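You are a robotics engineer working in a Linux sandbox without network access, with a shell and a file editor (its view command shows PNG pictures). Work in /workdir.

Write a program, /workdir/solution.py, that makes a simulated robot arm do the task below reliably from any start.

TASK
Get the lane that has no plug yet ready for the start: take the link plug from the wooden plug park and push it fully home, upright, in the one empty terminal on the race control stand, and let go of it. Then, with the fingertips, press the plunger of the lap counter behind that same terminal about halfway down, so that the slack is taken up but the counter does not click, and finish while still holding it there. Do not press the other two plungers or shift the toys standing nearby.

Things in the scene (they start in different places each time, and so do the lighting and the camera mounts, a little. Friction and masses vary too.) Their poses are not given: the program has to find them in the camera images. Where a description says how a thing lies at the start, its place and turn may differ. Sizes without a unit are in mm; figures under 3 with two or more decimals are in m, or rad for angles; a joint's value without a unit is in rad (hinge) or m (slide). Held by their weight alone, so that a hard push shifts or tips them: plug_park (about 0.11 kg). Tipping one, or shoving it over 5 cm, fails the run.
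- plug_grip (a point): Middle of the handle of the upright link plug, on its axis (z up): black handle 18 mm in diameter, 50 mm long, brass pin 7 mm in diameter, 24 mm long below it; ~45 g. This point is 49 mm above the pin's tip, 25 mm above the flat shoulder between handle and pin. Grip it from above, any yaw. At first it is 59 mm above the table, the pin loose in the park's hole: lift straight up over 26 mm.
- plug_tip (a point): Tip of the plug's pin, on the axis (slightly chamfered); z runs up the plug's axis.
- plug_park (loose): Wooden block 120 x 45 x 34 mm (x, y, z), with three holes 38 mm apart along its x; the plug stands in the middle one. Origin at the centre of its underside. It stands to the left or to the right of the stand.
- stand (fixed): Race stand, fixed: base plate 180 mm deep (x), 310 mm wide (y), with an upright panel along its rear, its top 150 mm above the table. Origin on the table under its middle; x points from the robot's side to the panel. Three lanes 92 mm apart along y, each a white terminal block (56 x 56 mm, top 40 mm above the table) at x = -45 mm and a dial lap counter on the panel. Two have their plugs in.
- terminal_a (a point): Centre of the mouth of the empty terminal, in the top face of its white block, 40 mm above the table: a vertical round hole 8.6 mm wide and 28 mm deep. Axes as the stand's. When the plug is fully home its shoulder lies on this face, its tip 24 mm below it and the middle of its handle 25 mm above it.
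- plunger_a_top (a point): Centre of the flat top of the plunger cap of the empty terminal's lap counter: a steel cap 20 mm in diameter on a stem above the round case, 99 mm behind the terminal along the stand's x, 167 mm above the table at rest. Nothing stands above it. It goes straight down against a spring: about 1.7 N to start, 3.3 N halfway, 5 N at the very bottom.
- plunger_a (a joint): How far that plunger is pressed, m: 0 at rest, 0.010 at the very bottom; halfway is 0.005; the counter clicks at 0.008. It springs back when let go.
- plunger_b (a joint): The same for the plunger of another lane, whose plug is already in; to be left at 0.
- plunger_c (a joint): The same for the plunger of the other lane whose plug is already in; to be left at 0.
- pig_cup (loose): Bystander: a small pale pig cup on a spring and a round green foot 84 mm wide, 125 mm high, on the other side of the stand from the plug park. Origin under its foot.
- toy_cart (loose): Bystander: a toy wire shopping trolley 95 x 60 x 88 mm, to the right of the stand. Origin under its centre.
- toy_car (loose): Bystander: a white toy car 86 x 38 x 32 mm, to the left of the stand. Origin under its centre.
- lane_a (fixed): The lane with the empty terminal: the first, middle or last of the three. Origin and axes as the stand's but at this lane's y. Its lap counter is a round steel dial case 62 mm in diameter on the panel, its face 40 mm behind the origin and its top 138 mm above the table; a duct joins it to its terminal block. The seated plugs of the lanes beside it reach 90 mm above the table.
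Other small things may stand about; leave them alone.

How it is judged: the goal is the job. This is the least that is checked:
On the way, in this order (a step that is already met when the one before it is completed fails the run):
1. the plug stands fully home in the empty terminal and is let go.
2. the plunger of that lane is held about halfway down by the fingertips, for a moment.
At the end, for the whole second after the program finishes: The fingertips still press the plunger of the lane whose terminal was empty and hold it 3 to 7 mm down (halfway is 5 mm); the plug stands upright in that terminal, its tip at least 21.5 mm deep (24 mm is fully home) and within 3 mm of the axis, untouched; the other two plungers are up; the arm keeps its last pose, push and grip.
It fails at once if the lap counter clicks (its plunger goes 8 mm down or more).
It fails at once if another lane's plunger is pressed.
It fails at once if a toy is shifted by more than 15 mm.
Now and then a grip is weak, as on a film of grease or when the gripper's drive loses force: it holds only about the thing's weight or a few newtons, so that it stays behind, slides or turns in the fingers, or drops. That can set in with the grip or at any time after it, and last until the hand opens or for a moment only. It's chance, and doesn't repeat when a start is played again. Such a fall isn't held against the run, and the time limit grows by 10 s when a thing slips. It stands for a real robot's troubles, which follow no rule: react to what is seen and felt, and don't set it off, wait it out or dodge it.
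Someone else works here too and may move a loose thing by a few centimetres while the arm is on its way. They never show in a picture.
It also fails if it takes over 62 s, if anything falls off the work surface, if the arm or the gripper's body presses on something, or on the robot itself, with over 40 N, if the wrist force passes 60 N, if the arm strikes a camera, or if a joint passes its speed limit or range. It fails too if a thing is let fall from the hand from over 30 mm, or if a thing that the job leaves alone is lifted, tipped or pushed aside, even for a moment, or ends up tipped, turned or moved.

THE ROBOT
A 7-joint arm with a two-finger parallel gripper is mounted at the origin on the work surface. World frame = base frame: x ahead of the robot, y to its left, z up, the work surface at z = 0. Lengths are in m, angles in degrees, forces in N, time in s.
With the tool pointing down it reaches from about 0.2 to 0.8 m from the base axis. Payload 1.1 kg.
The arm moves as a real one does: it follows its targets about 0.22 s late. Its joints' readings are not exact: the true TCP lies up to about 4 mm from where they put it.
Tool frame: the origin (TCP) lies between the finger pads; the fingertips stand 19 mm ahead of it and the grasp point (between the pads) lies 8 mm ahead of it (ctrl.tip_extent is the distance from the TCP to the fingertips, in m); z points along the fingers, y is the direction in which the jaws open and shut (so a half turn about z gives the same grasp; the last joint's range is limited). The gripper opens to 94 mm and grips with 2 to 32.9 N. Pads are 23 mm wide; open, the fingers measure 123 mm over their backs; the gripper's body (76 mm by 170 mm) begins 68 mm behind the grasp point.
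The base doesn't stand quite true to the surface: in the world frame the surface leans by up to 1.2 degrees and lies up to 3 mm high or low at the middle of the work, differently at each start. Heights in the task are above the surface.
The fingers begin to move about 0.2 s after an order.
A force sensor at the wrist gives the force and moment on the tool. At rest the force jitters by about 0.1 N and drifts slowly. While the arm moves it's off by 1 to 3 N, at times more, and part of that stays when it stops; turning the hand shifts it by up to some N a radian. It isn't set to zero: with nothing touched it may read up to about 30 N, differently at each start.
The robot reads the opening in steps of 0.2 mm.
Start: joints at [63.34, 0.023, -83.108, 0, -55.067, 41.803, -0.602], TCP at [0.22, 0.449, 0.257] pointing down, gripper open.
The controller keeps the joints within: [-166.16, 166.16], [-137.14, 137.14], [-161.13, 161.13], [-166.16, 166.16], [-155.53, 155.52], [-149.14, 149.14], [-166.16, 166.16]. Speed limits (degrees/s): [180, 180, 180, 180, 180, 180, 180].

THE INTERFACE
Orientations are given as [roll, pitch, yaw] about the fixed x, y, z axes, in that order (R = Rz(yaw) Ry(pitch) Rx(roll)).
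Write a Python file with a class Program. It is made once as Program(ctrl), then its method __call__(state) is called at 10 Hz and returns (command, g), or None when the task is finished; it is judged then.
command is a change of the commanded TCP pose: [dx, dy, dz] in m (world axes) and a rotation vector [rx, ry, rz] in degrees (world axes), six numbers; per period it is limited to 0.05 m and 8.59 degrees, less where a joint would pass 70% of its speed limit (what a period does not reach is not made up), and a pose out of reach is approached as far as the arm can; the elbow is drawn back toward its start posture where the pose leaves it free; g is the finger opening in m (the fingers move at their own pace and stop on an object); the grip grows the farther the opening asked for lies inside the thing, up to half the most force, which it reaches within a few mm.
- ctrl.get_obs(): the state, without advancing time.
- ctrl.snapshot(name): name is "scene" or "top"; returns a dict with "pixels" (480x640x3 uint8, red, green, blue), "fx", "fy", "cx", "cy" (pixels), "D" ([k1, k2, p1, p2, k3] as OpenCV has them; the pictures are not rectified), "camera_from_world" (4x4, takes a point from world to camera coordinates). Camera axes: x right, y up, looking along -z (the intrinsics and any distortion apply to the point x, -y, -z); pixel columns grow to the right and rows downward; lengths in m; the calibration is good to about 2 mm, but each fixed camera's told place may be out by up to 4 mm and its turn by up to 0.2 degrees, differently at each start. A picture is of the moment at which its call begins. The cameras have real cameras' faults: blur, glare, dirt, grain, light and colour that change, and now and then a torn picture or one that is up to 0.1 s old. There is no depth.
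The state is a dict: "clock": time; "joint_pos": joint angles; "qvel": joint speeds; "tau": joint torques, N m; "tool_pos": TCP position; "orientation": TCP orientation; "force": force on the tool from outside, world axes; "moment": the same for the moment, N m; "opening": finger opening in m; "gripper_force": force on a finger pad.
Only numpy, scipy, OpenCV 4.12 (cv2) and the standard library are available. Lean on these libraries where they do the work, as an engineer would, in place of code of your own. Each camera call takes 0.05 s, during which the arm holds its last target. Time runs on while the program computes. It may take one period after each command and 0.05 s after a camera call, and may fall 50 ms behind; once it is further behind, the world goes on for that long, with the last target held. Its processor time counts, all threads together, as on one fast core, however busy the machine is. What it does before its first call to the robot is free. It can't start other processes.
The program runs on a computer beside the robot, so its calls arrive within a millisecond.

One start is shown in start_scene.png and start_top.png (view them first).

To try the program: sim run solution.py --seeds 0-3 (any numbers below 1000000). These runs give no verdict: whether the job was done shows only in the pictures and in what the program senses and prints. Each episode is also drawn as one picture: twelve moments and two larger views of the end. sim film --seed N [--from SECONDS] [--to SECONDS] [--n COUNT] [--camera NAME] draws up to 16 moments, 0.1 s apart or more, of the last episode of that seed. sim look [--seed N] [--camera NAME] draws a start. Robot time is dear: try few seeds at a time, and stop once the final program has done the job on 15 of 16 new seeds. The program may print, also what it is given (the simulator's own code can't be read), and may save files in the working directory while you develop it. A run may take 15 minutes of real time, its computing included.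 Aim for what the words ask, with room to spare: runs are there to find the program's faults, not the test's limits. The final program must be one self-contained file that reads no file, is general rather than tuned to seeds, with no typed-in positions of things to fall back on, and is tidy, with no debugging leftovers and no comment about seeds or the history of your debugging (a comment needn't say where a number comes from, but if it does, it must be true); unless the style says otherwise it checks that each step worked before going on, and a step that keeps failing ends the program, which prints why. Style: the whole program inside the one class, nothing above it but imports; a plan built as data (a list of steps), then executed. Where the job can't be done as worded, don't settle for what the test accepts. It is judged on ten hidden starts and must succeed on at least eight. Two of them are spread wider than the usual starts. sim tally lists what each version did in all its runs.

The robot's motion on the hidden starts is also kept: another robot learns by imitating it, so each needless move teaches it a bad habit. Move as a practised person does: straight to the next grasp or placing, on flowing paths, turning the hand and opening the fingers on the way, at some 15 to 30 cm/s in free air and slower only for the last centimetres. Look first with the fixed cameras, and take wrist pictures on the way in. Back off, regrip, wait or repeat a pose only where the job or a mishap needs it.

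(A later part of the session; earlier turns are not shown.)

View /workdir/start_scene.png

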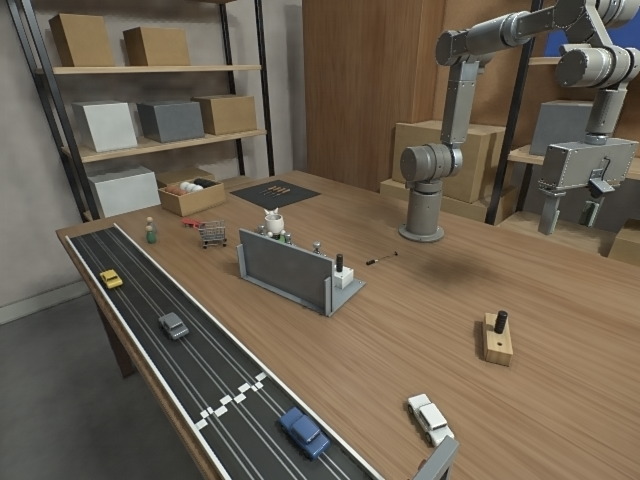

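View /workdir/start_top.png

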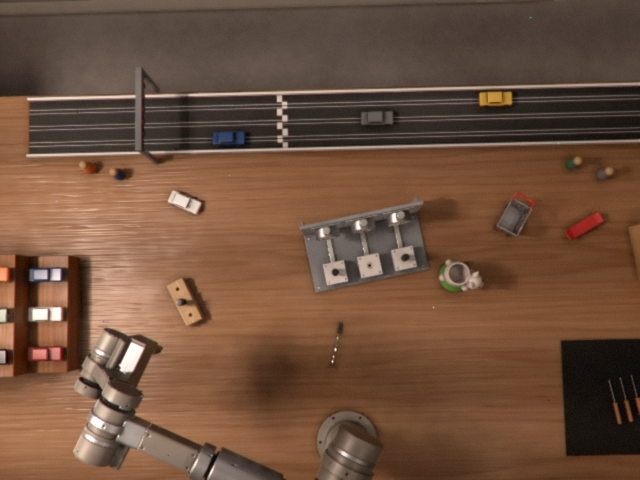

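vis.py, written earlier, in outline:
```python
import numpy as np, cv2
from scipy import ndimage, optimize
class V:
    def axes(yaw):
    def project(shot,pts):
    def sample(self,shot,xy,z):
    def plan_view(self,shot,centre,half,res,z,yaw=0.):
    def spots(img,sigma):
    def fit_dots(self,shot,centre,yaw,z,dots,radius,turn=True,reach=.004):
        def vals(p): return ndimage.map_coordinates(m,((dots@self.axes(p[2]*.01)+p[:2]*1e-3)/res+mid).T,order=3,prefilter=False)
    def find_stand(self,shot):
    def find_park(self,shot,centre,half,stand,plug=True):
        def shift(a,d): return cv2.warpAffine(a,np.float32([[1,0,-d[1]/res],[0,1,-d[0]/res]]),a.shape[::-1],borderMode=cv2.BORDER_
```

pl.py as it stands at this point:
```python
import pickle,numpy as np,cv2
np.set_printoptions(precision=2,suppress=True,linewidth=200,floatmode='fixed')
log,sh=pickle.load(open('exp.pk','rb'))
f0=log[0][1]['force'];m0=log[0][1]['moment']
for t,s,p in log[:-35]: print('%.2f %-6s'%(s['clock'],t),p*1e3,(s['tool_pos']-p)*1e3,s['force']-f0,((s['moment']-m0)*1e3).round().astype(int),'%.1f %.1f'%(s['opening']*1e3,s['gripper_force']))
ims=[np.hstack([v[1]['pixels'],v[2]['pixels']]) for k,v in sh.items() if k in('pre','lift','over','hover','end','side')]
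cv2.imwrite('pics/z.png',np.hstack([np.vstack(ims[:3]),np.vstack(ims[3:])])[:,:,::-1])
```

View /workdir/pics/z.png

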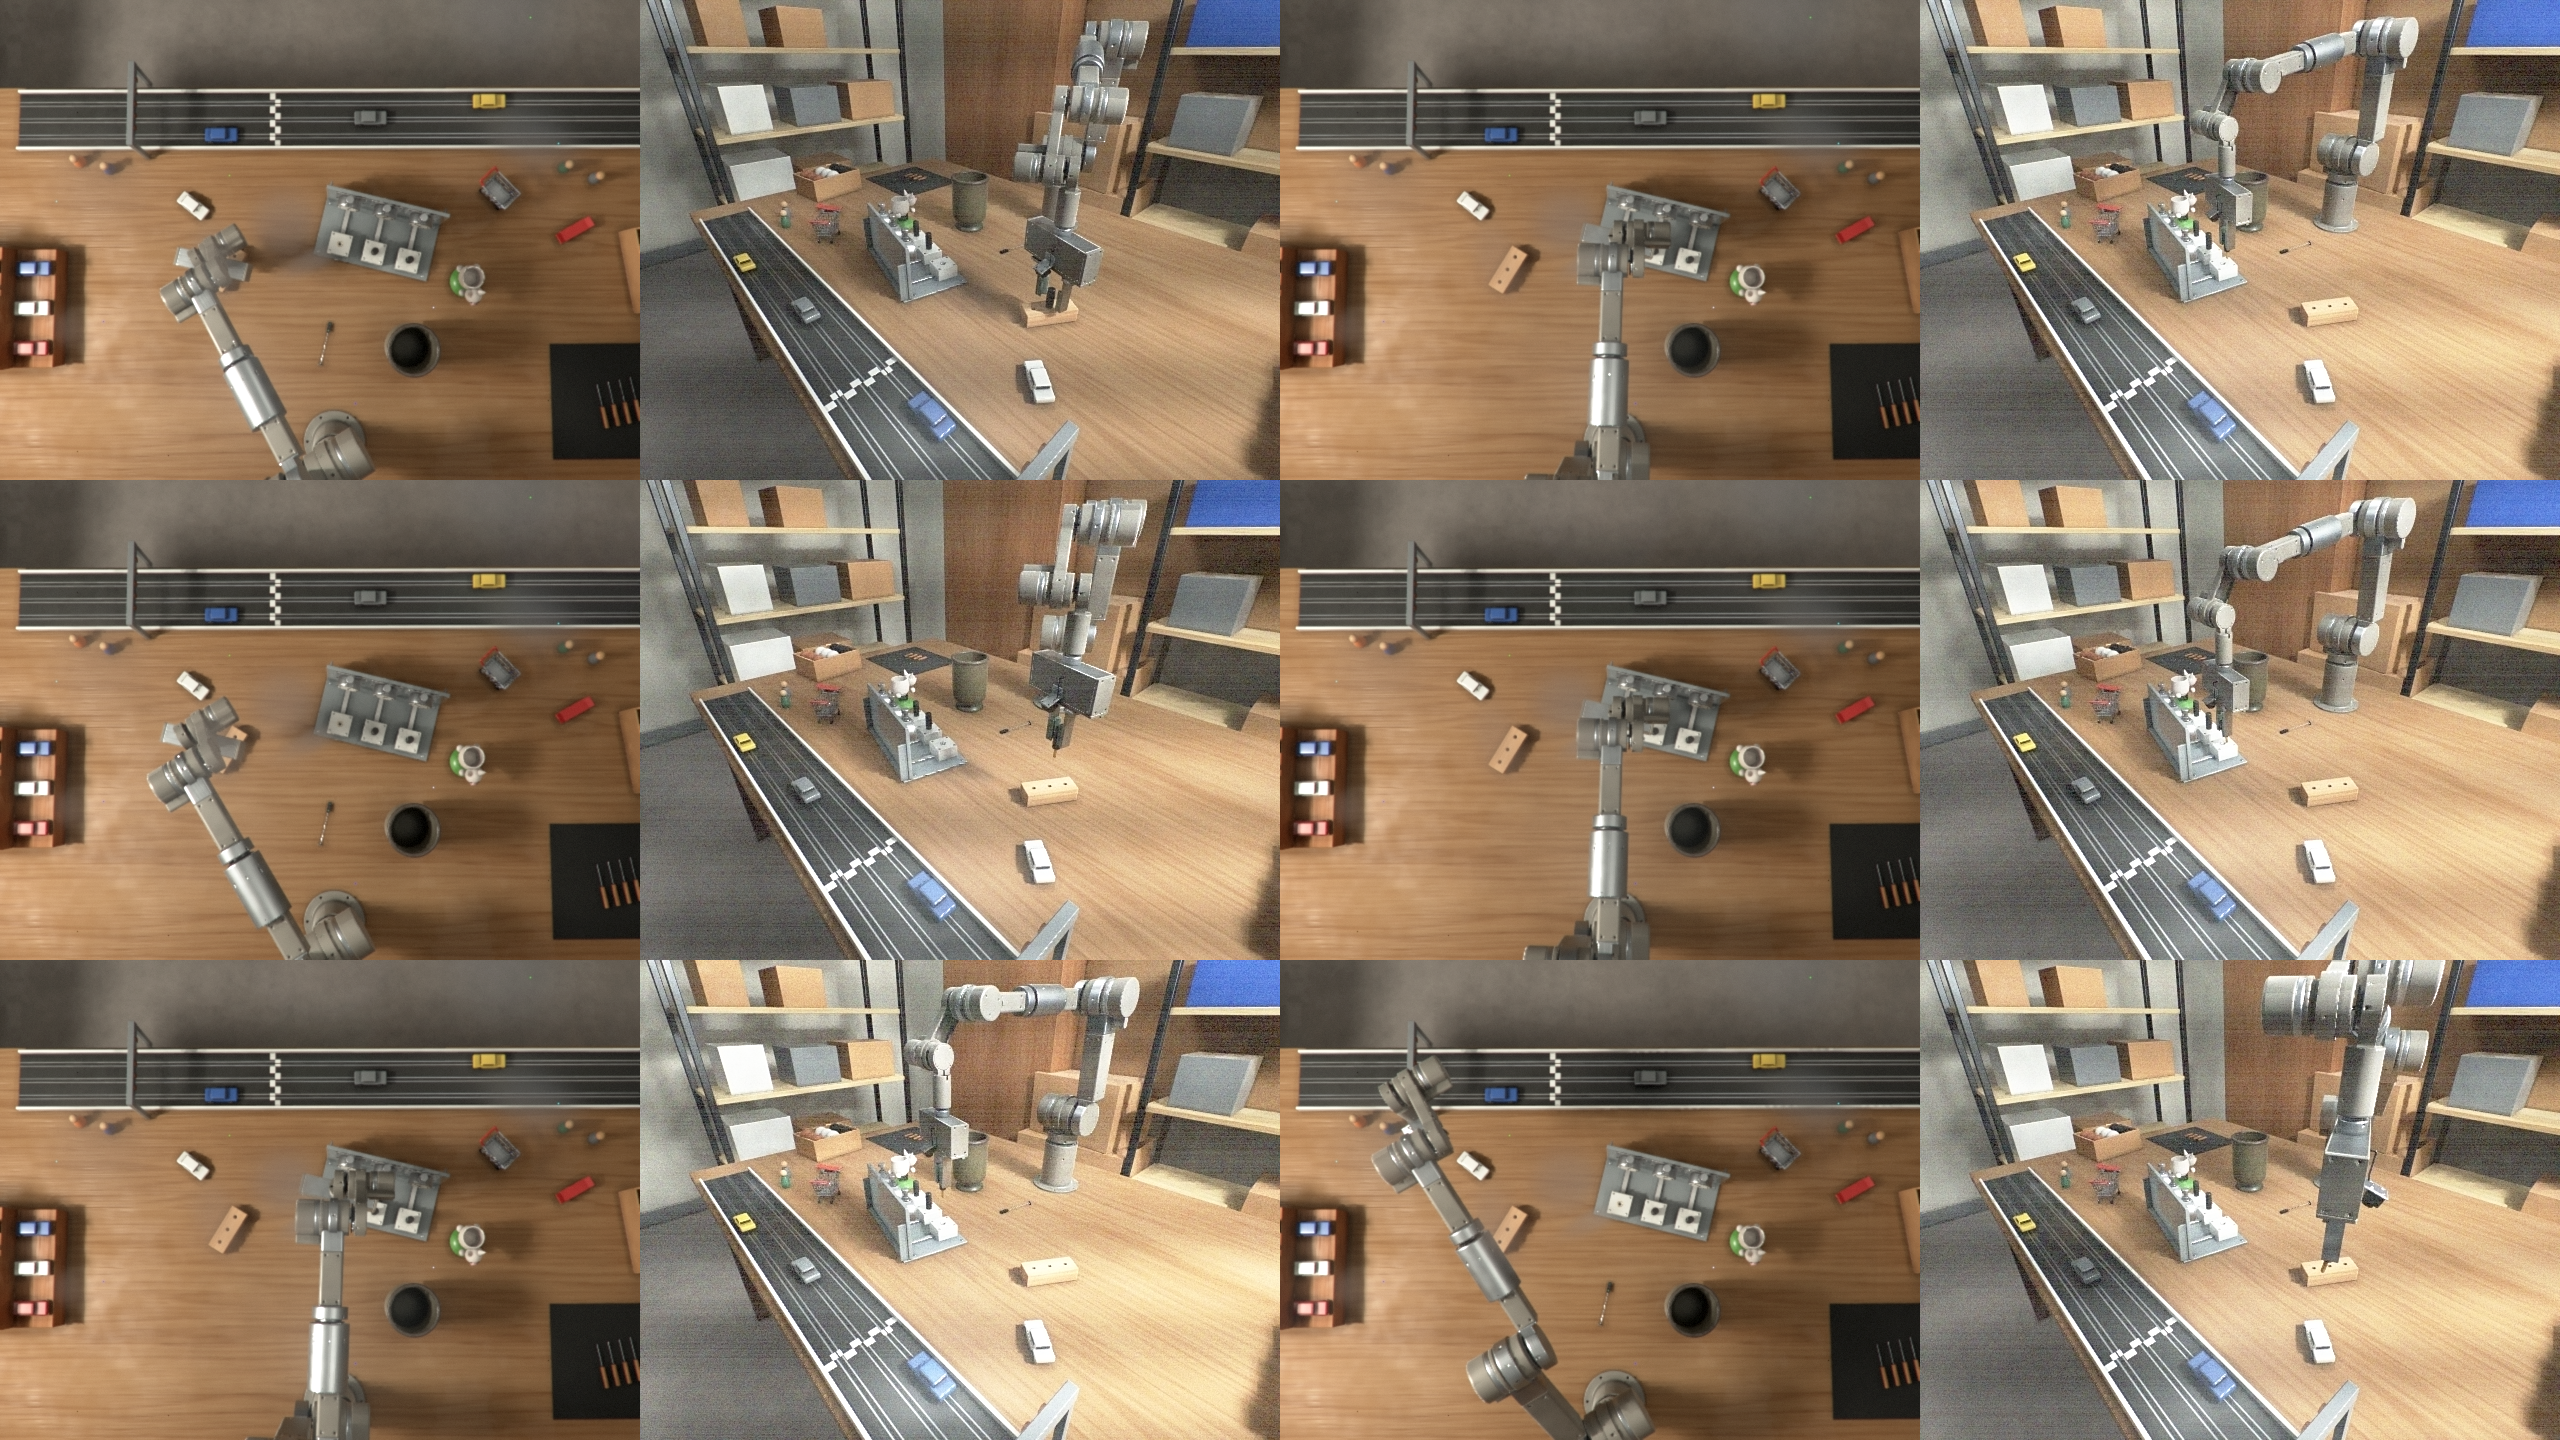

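```bash
cd /workdir; cat > m4.py <<'E'
import pickle,numpy as np,cv2
from vis import V
from scipy.spatial.transform import Rotation as Rot
log,sh=pickle.load(open('exp.pk','rb'))
st,top,sc=sh['side'];R=Rot.from_euler('xyz',st['orientation'],degrees=True).as_matrix()
x,z=np.meshgrid(np.arange(-.13,.08,.0003),np.arange(-.2,.08,.0003))
P=st['tool_pos']+x[...,None]*R[:,0]+z[...,None]*R[:,2]
u,v=V.project(sc,P);im=cv2.remap(sc['pixels'],u.astype('f4'),v.astype('f4'),cv2.INTER_CUBIC)
for a in np.arange(-.12,.08,.02): cv2.putText(im,'%d'%round(a*1e3),(int((a+.13)/.0003),20),0,.5,(255,0,0));cv2.line(im,(int((a+.13)/.0003),0),(int((a+.13)/.0003),2000),(255,0,0))
for a in np.arange(-.18,.08,.02): cv2.putText(im,'%d'%round(a*1e3),(0,int((a+.2)/.0003)),0,.5,(255,0,0));cv2.line(im,(0,int((a+.2)/.0003)),(2000,int((a+.2)/.0003)),(255,0,0))
h=cv2.resize(sh['hover'][2]['pixels'][150:310,220:360],(800,im.shape[0]),interpolation=cv2.INTER_CUBIC)
cv2.imwrite('pics/z.png',np.hstack([im,h])[:,:,::-1])
np.set_printoptions(precision=3,suppress=True,linewidth=200,floatmode='fixed')
for t,s,p in log[80:98]+log[122:210:2]: print('%.2f %-6s'%(s['clock'],t),s['joint_pos'],s['tau'].round(1))
E
python3 m4.py
```

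View /workdir/pics/z.png

```text
8.48 carry  [ -0.896   2.534 -89.781  -0.095 -52.001  35.602  13.099] [-8.500 -7.100 22.200 -0.600  2.500  0.800 -0.200]
8.58 carry  [ -1.774   2.985 -89.379  -0.095 -51.818  35.722  12.226] [-7.800 -8.300 22.000 -0.400  2.500  0.800 -0.200]
8.68 carry  [ -2.215   3.257 -89.157  -0.095 -51.720  35.794  11.764] [-8.000 -8.300 22.100 -0.200  2.500  0.800 -0.200]
8.78 carry  [ -2.385   3.385 -89.049  -0.094 -51.667  35.832  11.552] [-8.500 -7.800 22.200 -0.000  2.500  0.800 -0.200]
8.88 down   [ -2.443   3.440 -88.995  -0.094 -51.636  35.851  11.462] [-8.800 -7.500 22.200  0.200  2.500  0.800 -0.200]
9.08 down   [ -2.472   3.478 -88.960  -0.094 -51.604  35.865  11.411] [-8.800 -7.300 21.500  0.600  2.500  0.600 -0.200]
9.18 down   [ -2.475   3.490 -88.960  -0.093 -51.564  35.865  11.409] [-8.800 -7.300 15.500  0.700  2.600 -0.500 -0.200]
9.28 down   [ -2.475   3.503 -89.047  -0.094 -51.426  35.548  11.409] [-8.100 -6.200  6.100  1.000  2.400 -0.800 -0.100]
9.38 down   [ -2.475   3.543 -89.868  -0.094 -51.194  34.875  11.409] [-6.900 -6.100  7.500  1.200  2.500 -0.800 -0.100]
9.48 down   [ -2.475   3.659 -91.141  -0.094 -50.907  34.002  11.409] [-5.100 -6.800  8.800  1.400  2.600 -0.800  0.100]
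9.58 down   [ -2.475   3.823 -92.483  -0.093 -50.525  33.015  11.446] [-2.700 -7.100  9.300  1.500  2.500 -0.800  0.200]
9.68 down   [ -2.475   4.015 -93.739  -0.024 -50.121  32.041  11.523] [-0.000 -7.400  9.700  1.000  2.500 -0.900  0.200]
9.78 down   [ -2.475   4.209 -94.789  -0.016 -49.757  31.204  11.583] [ 2.900 -7.900 10.300  1.000  2.500 -0.800  0.200]
9.88 down   [ -2.475   4.360 -95.513  -0.016 -49.492  30.619  11.625] [ 5.700 -8.300 10.600  1.000  2.400 -0.800  0.200]
9.98 down   [ -2.475   4.435 -95.883  -0.016 -49.340  30.301  11.650] [ 8.500 -8.000 10.300  1.000  2.400 -0.800  0.200]
10.08 down   [ -2.471   4.455 -96.028  -0.018 -49.264  30.153  11.663] [ 9.900 -7.500  9.800  1.000  2.400 -0.800  0.200]
10.18 down   [ -2.374   4.459 -96.088  -0.016 -49.231  30.093  11.670] [ 8.500 -7.300  9.600  0.900  2.300 -0.800  0.200]
10.28 down   [ -2.297   4.462 -96.119  -0.016 -49.216  30.070  11.673] [ 8.400 -7.300  9.600  0.900  2.300 -0.800  0.200]
12.88 touch  [ -2.220   5.012 -96.866  -0.016 -48.634  29.386  11.679] [ 8.000 -7.500  9.400 -0.000  2.300 -0.800  0.200]
13.08 touch  [ -2.220   5.069 -96.935  -0.016 -48.579  29.316  11.679] [ 7.900 -7.500  9.400 -0.100  2.300 -0.800  0.200]
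13.28 touch  [ -2.220   5.113 -96.979  -0.017 -48.525  29.263  11.679] [ 7.800 -6.500  8.600 -0.200  2.400 -0.900  0.200]
13.48 hold   [ -2.220   5.133 -96.997  -0.018 -48.482  29.219  11.679] [ 7.800 -4.700  7.100 -0.200  2.400 -1.200  0.200]
13.68 hold   [ -2.220   5.139 -97.005  -0.018 -48.463  29.204  11.679] [ 7.800 -4.200  6.800 -0.200  2.500 -1.300  0.200]
13.88 hold   [ -2.220   5.139 -97.008  -0.018 -48.457  29.202  11.679] [ 7.800 -4.100  6.700 -0.200  2.500 -1.400  0.300]
14.08 hold   [ -2.220   5.139 -97.009  -0.018 -48.455  29.203  11.679] [ 7.800 -4.200  6.700 -0.200  2.500 -1.400  0.200]
14.28 hold   [ -2.220   5.139 -97.009  -0.018 -48.453  29.203  11.679] [ 7.800 -4.200  6.700 -0.200  2.600 -1.300  0.200]
14.48 up     [ -2.220   5.139 -97.010  -0.018 -48.451  29.203  11.679] [ 7.800 -4.400  6.700 -0.200  2.500 -1.300  0.300]
14.68 up     [ -2.220   5.139 -97.010  -0.018 -48.452  29.203  11.679] [ 7.800 -5.100  7.200 -0.200  2.400 -1.100  0.200]
14.88 up     [ -2.220   5.139 -97.010  -0.019 -48.451  29.203  11.679] [ 7.800 -5.300  7.300 -0.200  2.400 -1.000  0.200]
15.08 x      [ -2.220   5.139 -97.010  -0.018 -48.451  29.203  11.679] [ 7.800 -5.300  7.300 -0.200  2.400 -1.000  0.200]
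15.28 x      [ -2.220   5.139 -97.009  -0.019 -48.452  29.203  11.679] [ 7.900 -3.000  8.500 -0.200  2.500 -0.900  0.200]
15.48 x      [ -2.220   5.192 -96.999  -0.020 -48.397  29.208  11.679] [ 7.900 -1.000 11.400 -0.200  2.400 -0.600  0.200]
15.68 x      [ -2.220   5.254 -96.987  -0.021 -48.324  29.212  11.679] [ 8.100  1.800 14.000 -0.200  2.200 -0.200  0.200]
15.88 x      [ -2.221   5.384 -96.866  -0.024 -48.320  29.211  11.679] [ 8.100  0.600 13.600 -0.200  2.500  0.100  0.300]
16.08 y      [ -2.221   5.422 -96.838  -0.024 -48.274  29.233  11.679] [ 8.200  0.600 13.800 -0.300  2.300  0.000  0.300]
16.28 y      [ -2.222   5.427 -96.833  -0.025 -48.275  29.235  11.722] [ 9.600  0.600 13.900 -0.200  2.300  0.000  0.200]
16.48 y      [ -2.190   5.427 -96.833  -0.033 -48.275  29.235  11.808] [10.000  0.500 13.700 -0.200  2.300  0.000  0.200]
16.68 y      [ -2.108   5.427 -96.833  -0.047 -48.273  29.232  11.915] [11.500  0.400 13.700 -0.100  2.300  0.100  0.200]
16.88 y      [ -2.018   5.428 -96.833  -0.133 -48.273  29.231  12.027] [11.900  0.300 13.600  0.500  2.300  0.000  0.200]
17.08 y      [ -1.927   5.428 -96.834  -0.200 -48.273  29.231  12.139] [12.400  0.100 13.500  0.900  2.300  0.000  0.200]
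17.28 y      [ -1.852   5.428 -96.834  -0.254 -48.273  29.230  12.228] [12.700  0.000 13.500  1.200  2.300 -0.000  0.200]
17.48 -y     [ -1.833   5.428 -96.834  -0.267 -48.273  29.231  12.254] [12.900  0.000 13.600  1.300  2.200 -0.000  0.200]
17.68 -y     [ -1.832   5.428 -96.833  -0.267 -48.273  29.231  12.257] [11.500  0.100 13.500  1.300  2.300 -0.000  0.200]
17.88 -y     [ -1.832   5.428 -96.834  -0.268 -48.273  29.231  12.257] [ 8.600  0.200 13.600  1.300  2.300  0.000 -0.100]
18.08 -y     [ -1.832   5.428 -96.834  -0.267 -48.273  29.231  12.206] [ 5.500  0.300 13.700  1.300  2.300  0.000 -0.200]
18.28 -y     [ -1.832   5.428 -96.834  -0.267 -48.273  29.230  12.093] [ 2.300  0.500 13.700  1.300  2.300  0.000 -0.200]
18.48 -y     [ -1.832   5.428 -96.834  -0.267 -48.273  29.230  11.980] [-0.900  0.500 13.800  1.300  2.300  0.000 -0.200]
18.68 -y     [ -1.832   5.428 -96.834  -0.267 -48.273  29.231  11.889] [-2.700  0.700 13.900  1.300  2.300  0.000 -0.200]
18.88 tohole [ -1.832   5.428 -96.833  -0.267 -48.273  29.230  11.864] [-2.900  0.700 13.900  1.300  2.300  0.100 -0.200]
19.08 tohole [ -1.832   5.428 -96.834  -0.268 -48.273  29.231  11.852] [-3.300  2.700 14.900  1.300  2.400  0.100 -0.100]
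19.28 tohole [ -1.831   5.571 -96.712  -0.262 -48.197  29.244  11.827] [-4.100  0.100 14.200  1.200  2.100  0.200 -0.200]
19.48 tohole [ -1.828   5.711 -96.584  -0.257 -48.156  29.278  11.799] [-4.800 -0.300 14.500  1.300  2.100  0.400 -0.200]
19.68 tohole [ -1.829   5.853 -96.451  -0.258 -48.101  29.334  11.768] [-5.600 -0.400 14.500  1.300  2.000  0.300 -0.200]
19.88 tohole [ -1.829   5.998 -96.316  -0.258 -48.049  29.382  11.737] [-6.500 -0.600 14.700  1.300  2.000  0.300 -0.200]
20.08 tohole [ -1.829   6.143 -96.186  -0.256 -47.998  29.417  11.707] [-7.200 -1.000 15.000  1.300  1.900  0.400 -0.200]
20.28 tohole [ -1.829   6.288 -96.054  -0.257 -47.946  29.458  11.677] [-8.000 -1.200 15.100  1.300  1.900  0.400 -0.200]
20.48 tohole [ -1.874   6.434 -95.923  -0.250 -47.896  29.494  11.650] [-6.500 -1.700 15.400  1.300  1.800  0.500 -0.200]
20.68 tohole [ -1.916   6.582 -95.792  -0.248 -47.846  29.535  11.622] [-6.900 -1.900 15.600  1.300  1.900  0.600 -0.200]
20.88 tohole [ -1.943   6.726 -95.661  -0.248 -47.806  29.584  11.592] [-6.900 -2.200 15.800  1.300  1.800  0.500 -0.200]
21.08 tohole [ -1.965   6.848 -95.554  -0.248 -47.773  29.615  11.569] [-6.800 -2.700 15.900  1.300  1.800  0.600 -0.200]
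21.28 out    [ -1.971   6.879 -95.525  -0.249 -47.771  29.616  11.561] [-6.700 -2.600 16.000  1.300  1.900  0.600 -0.200]
21.58 out    [ -1.973   6.891 -95.475  -0.246 -47.777  29.783  11.561] [ -6.800 -11.800  19.300   1.300   0.700   0.500  -0.100]
```

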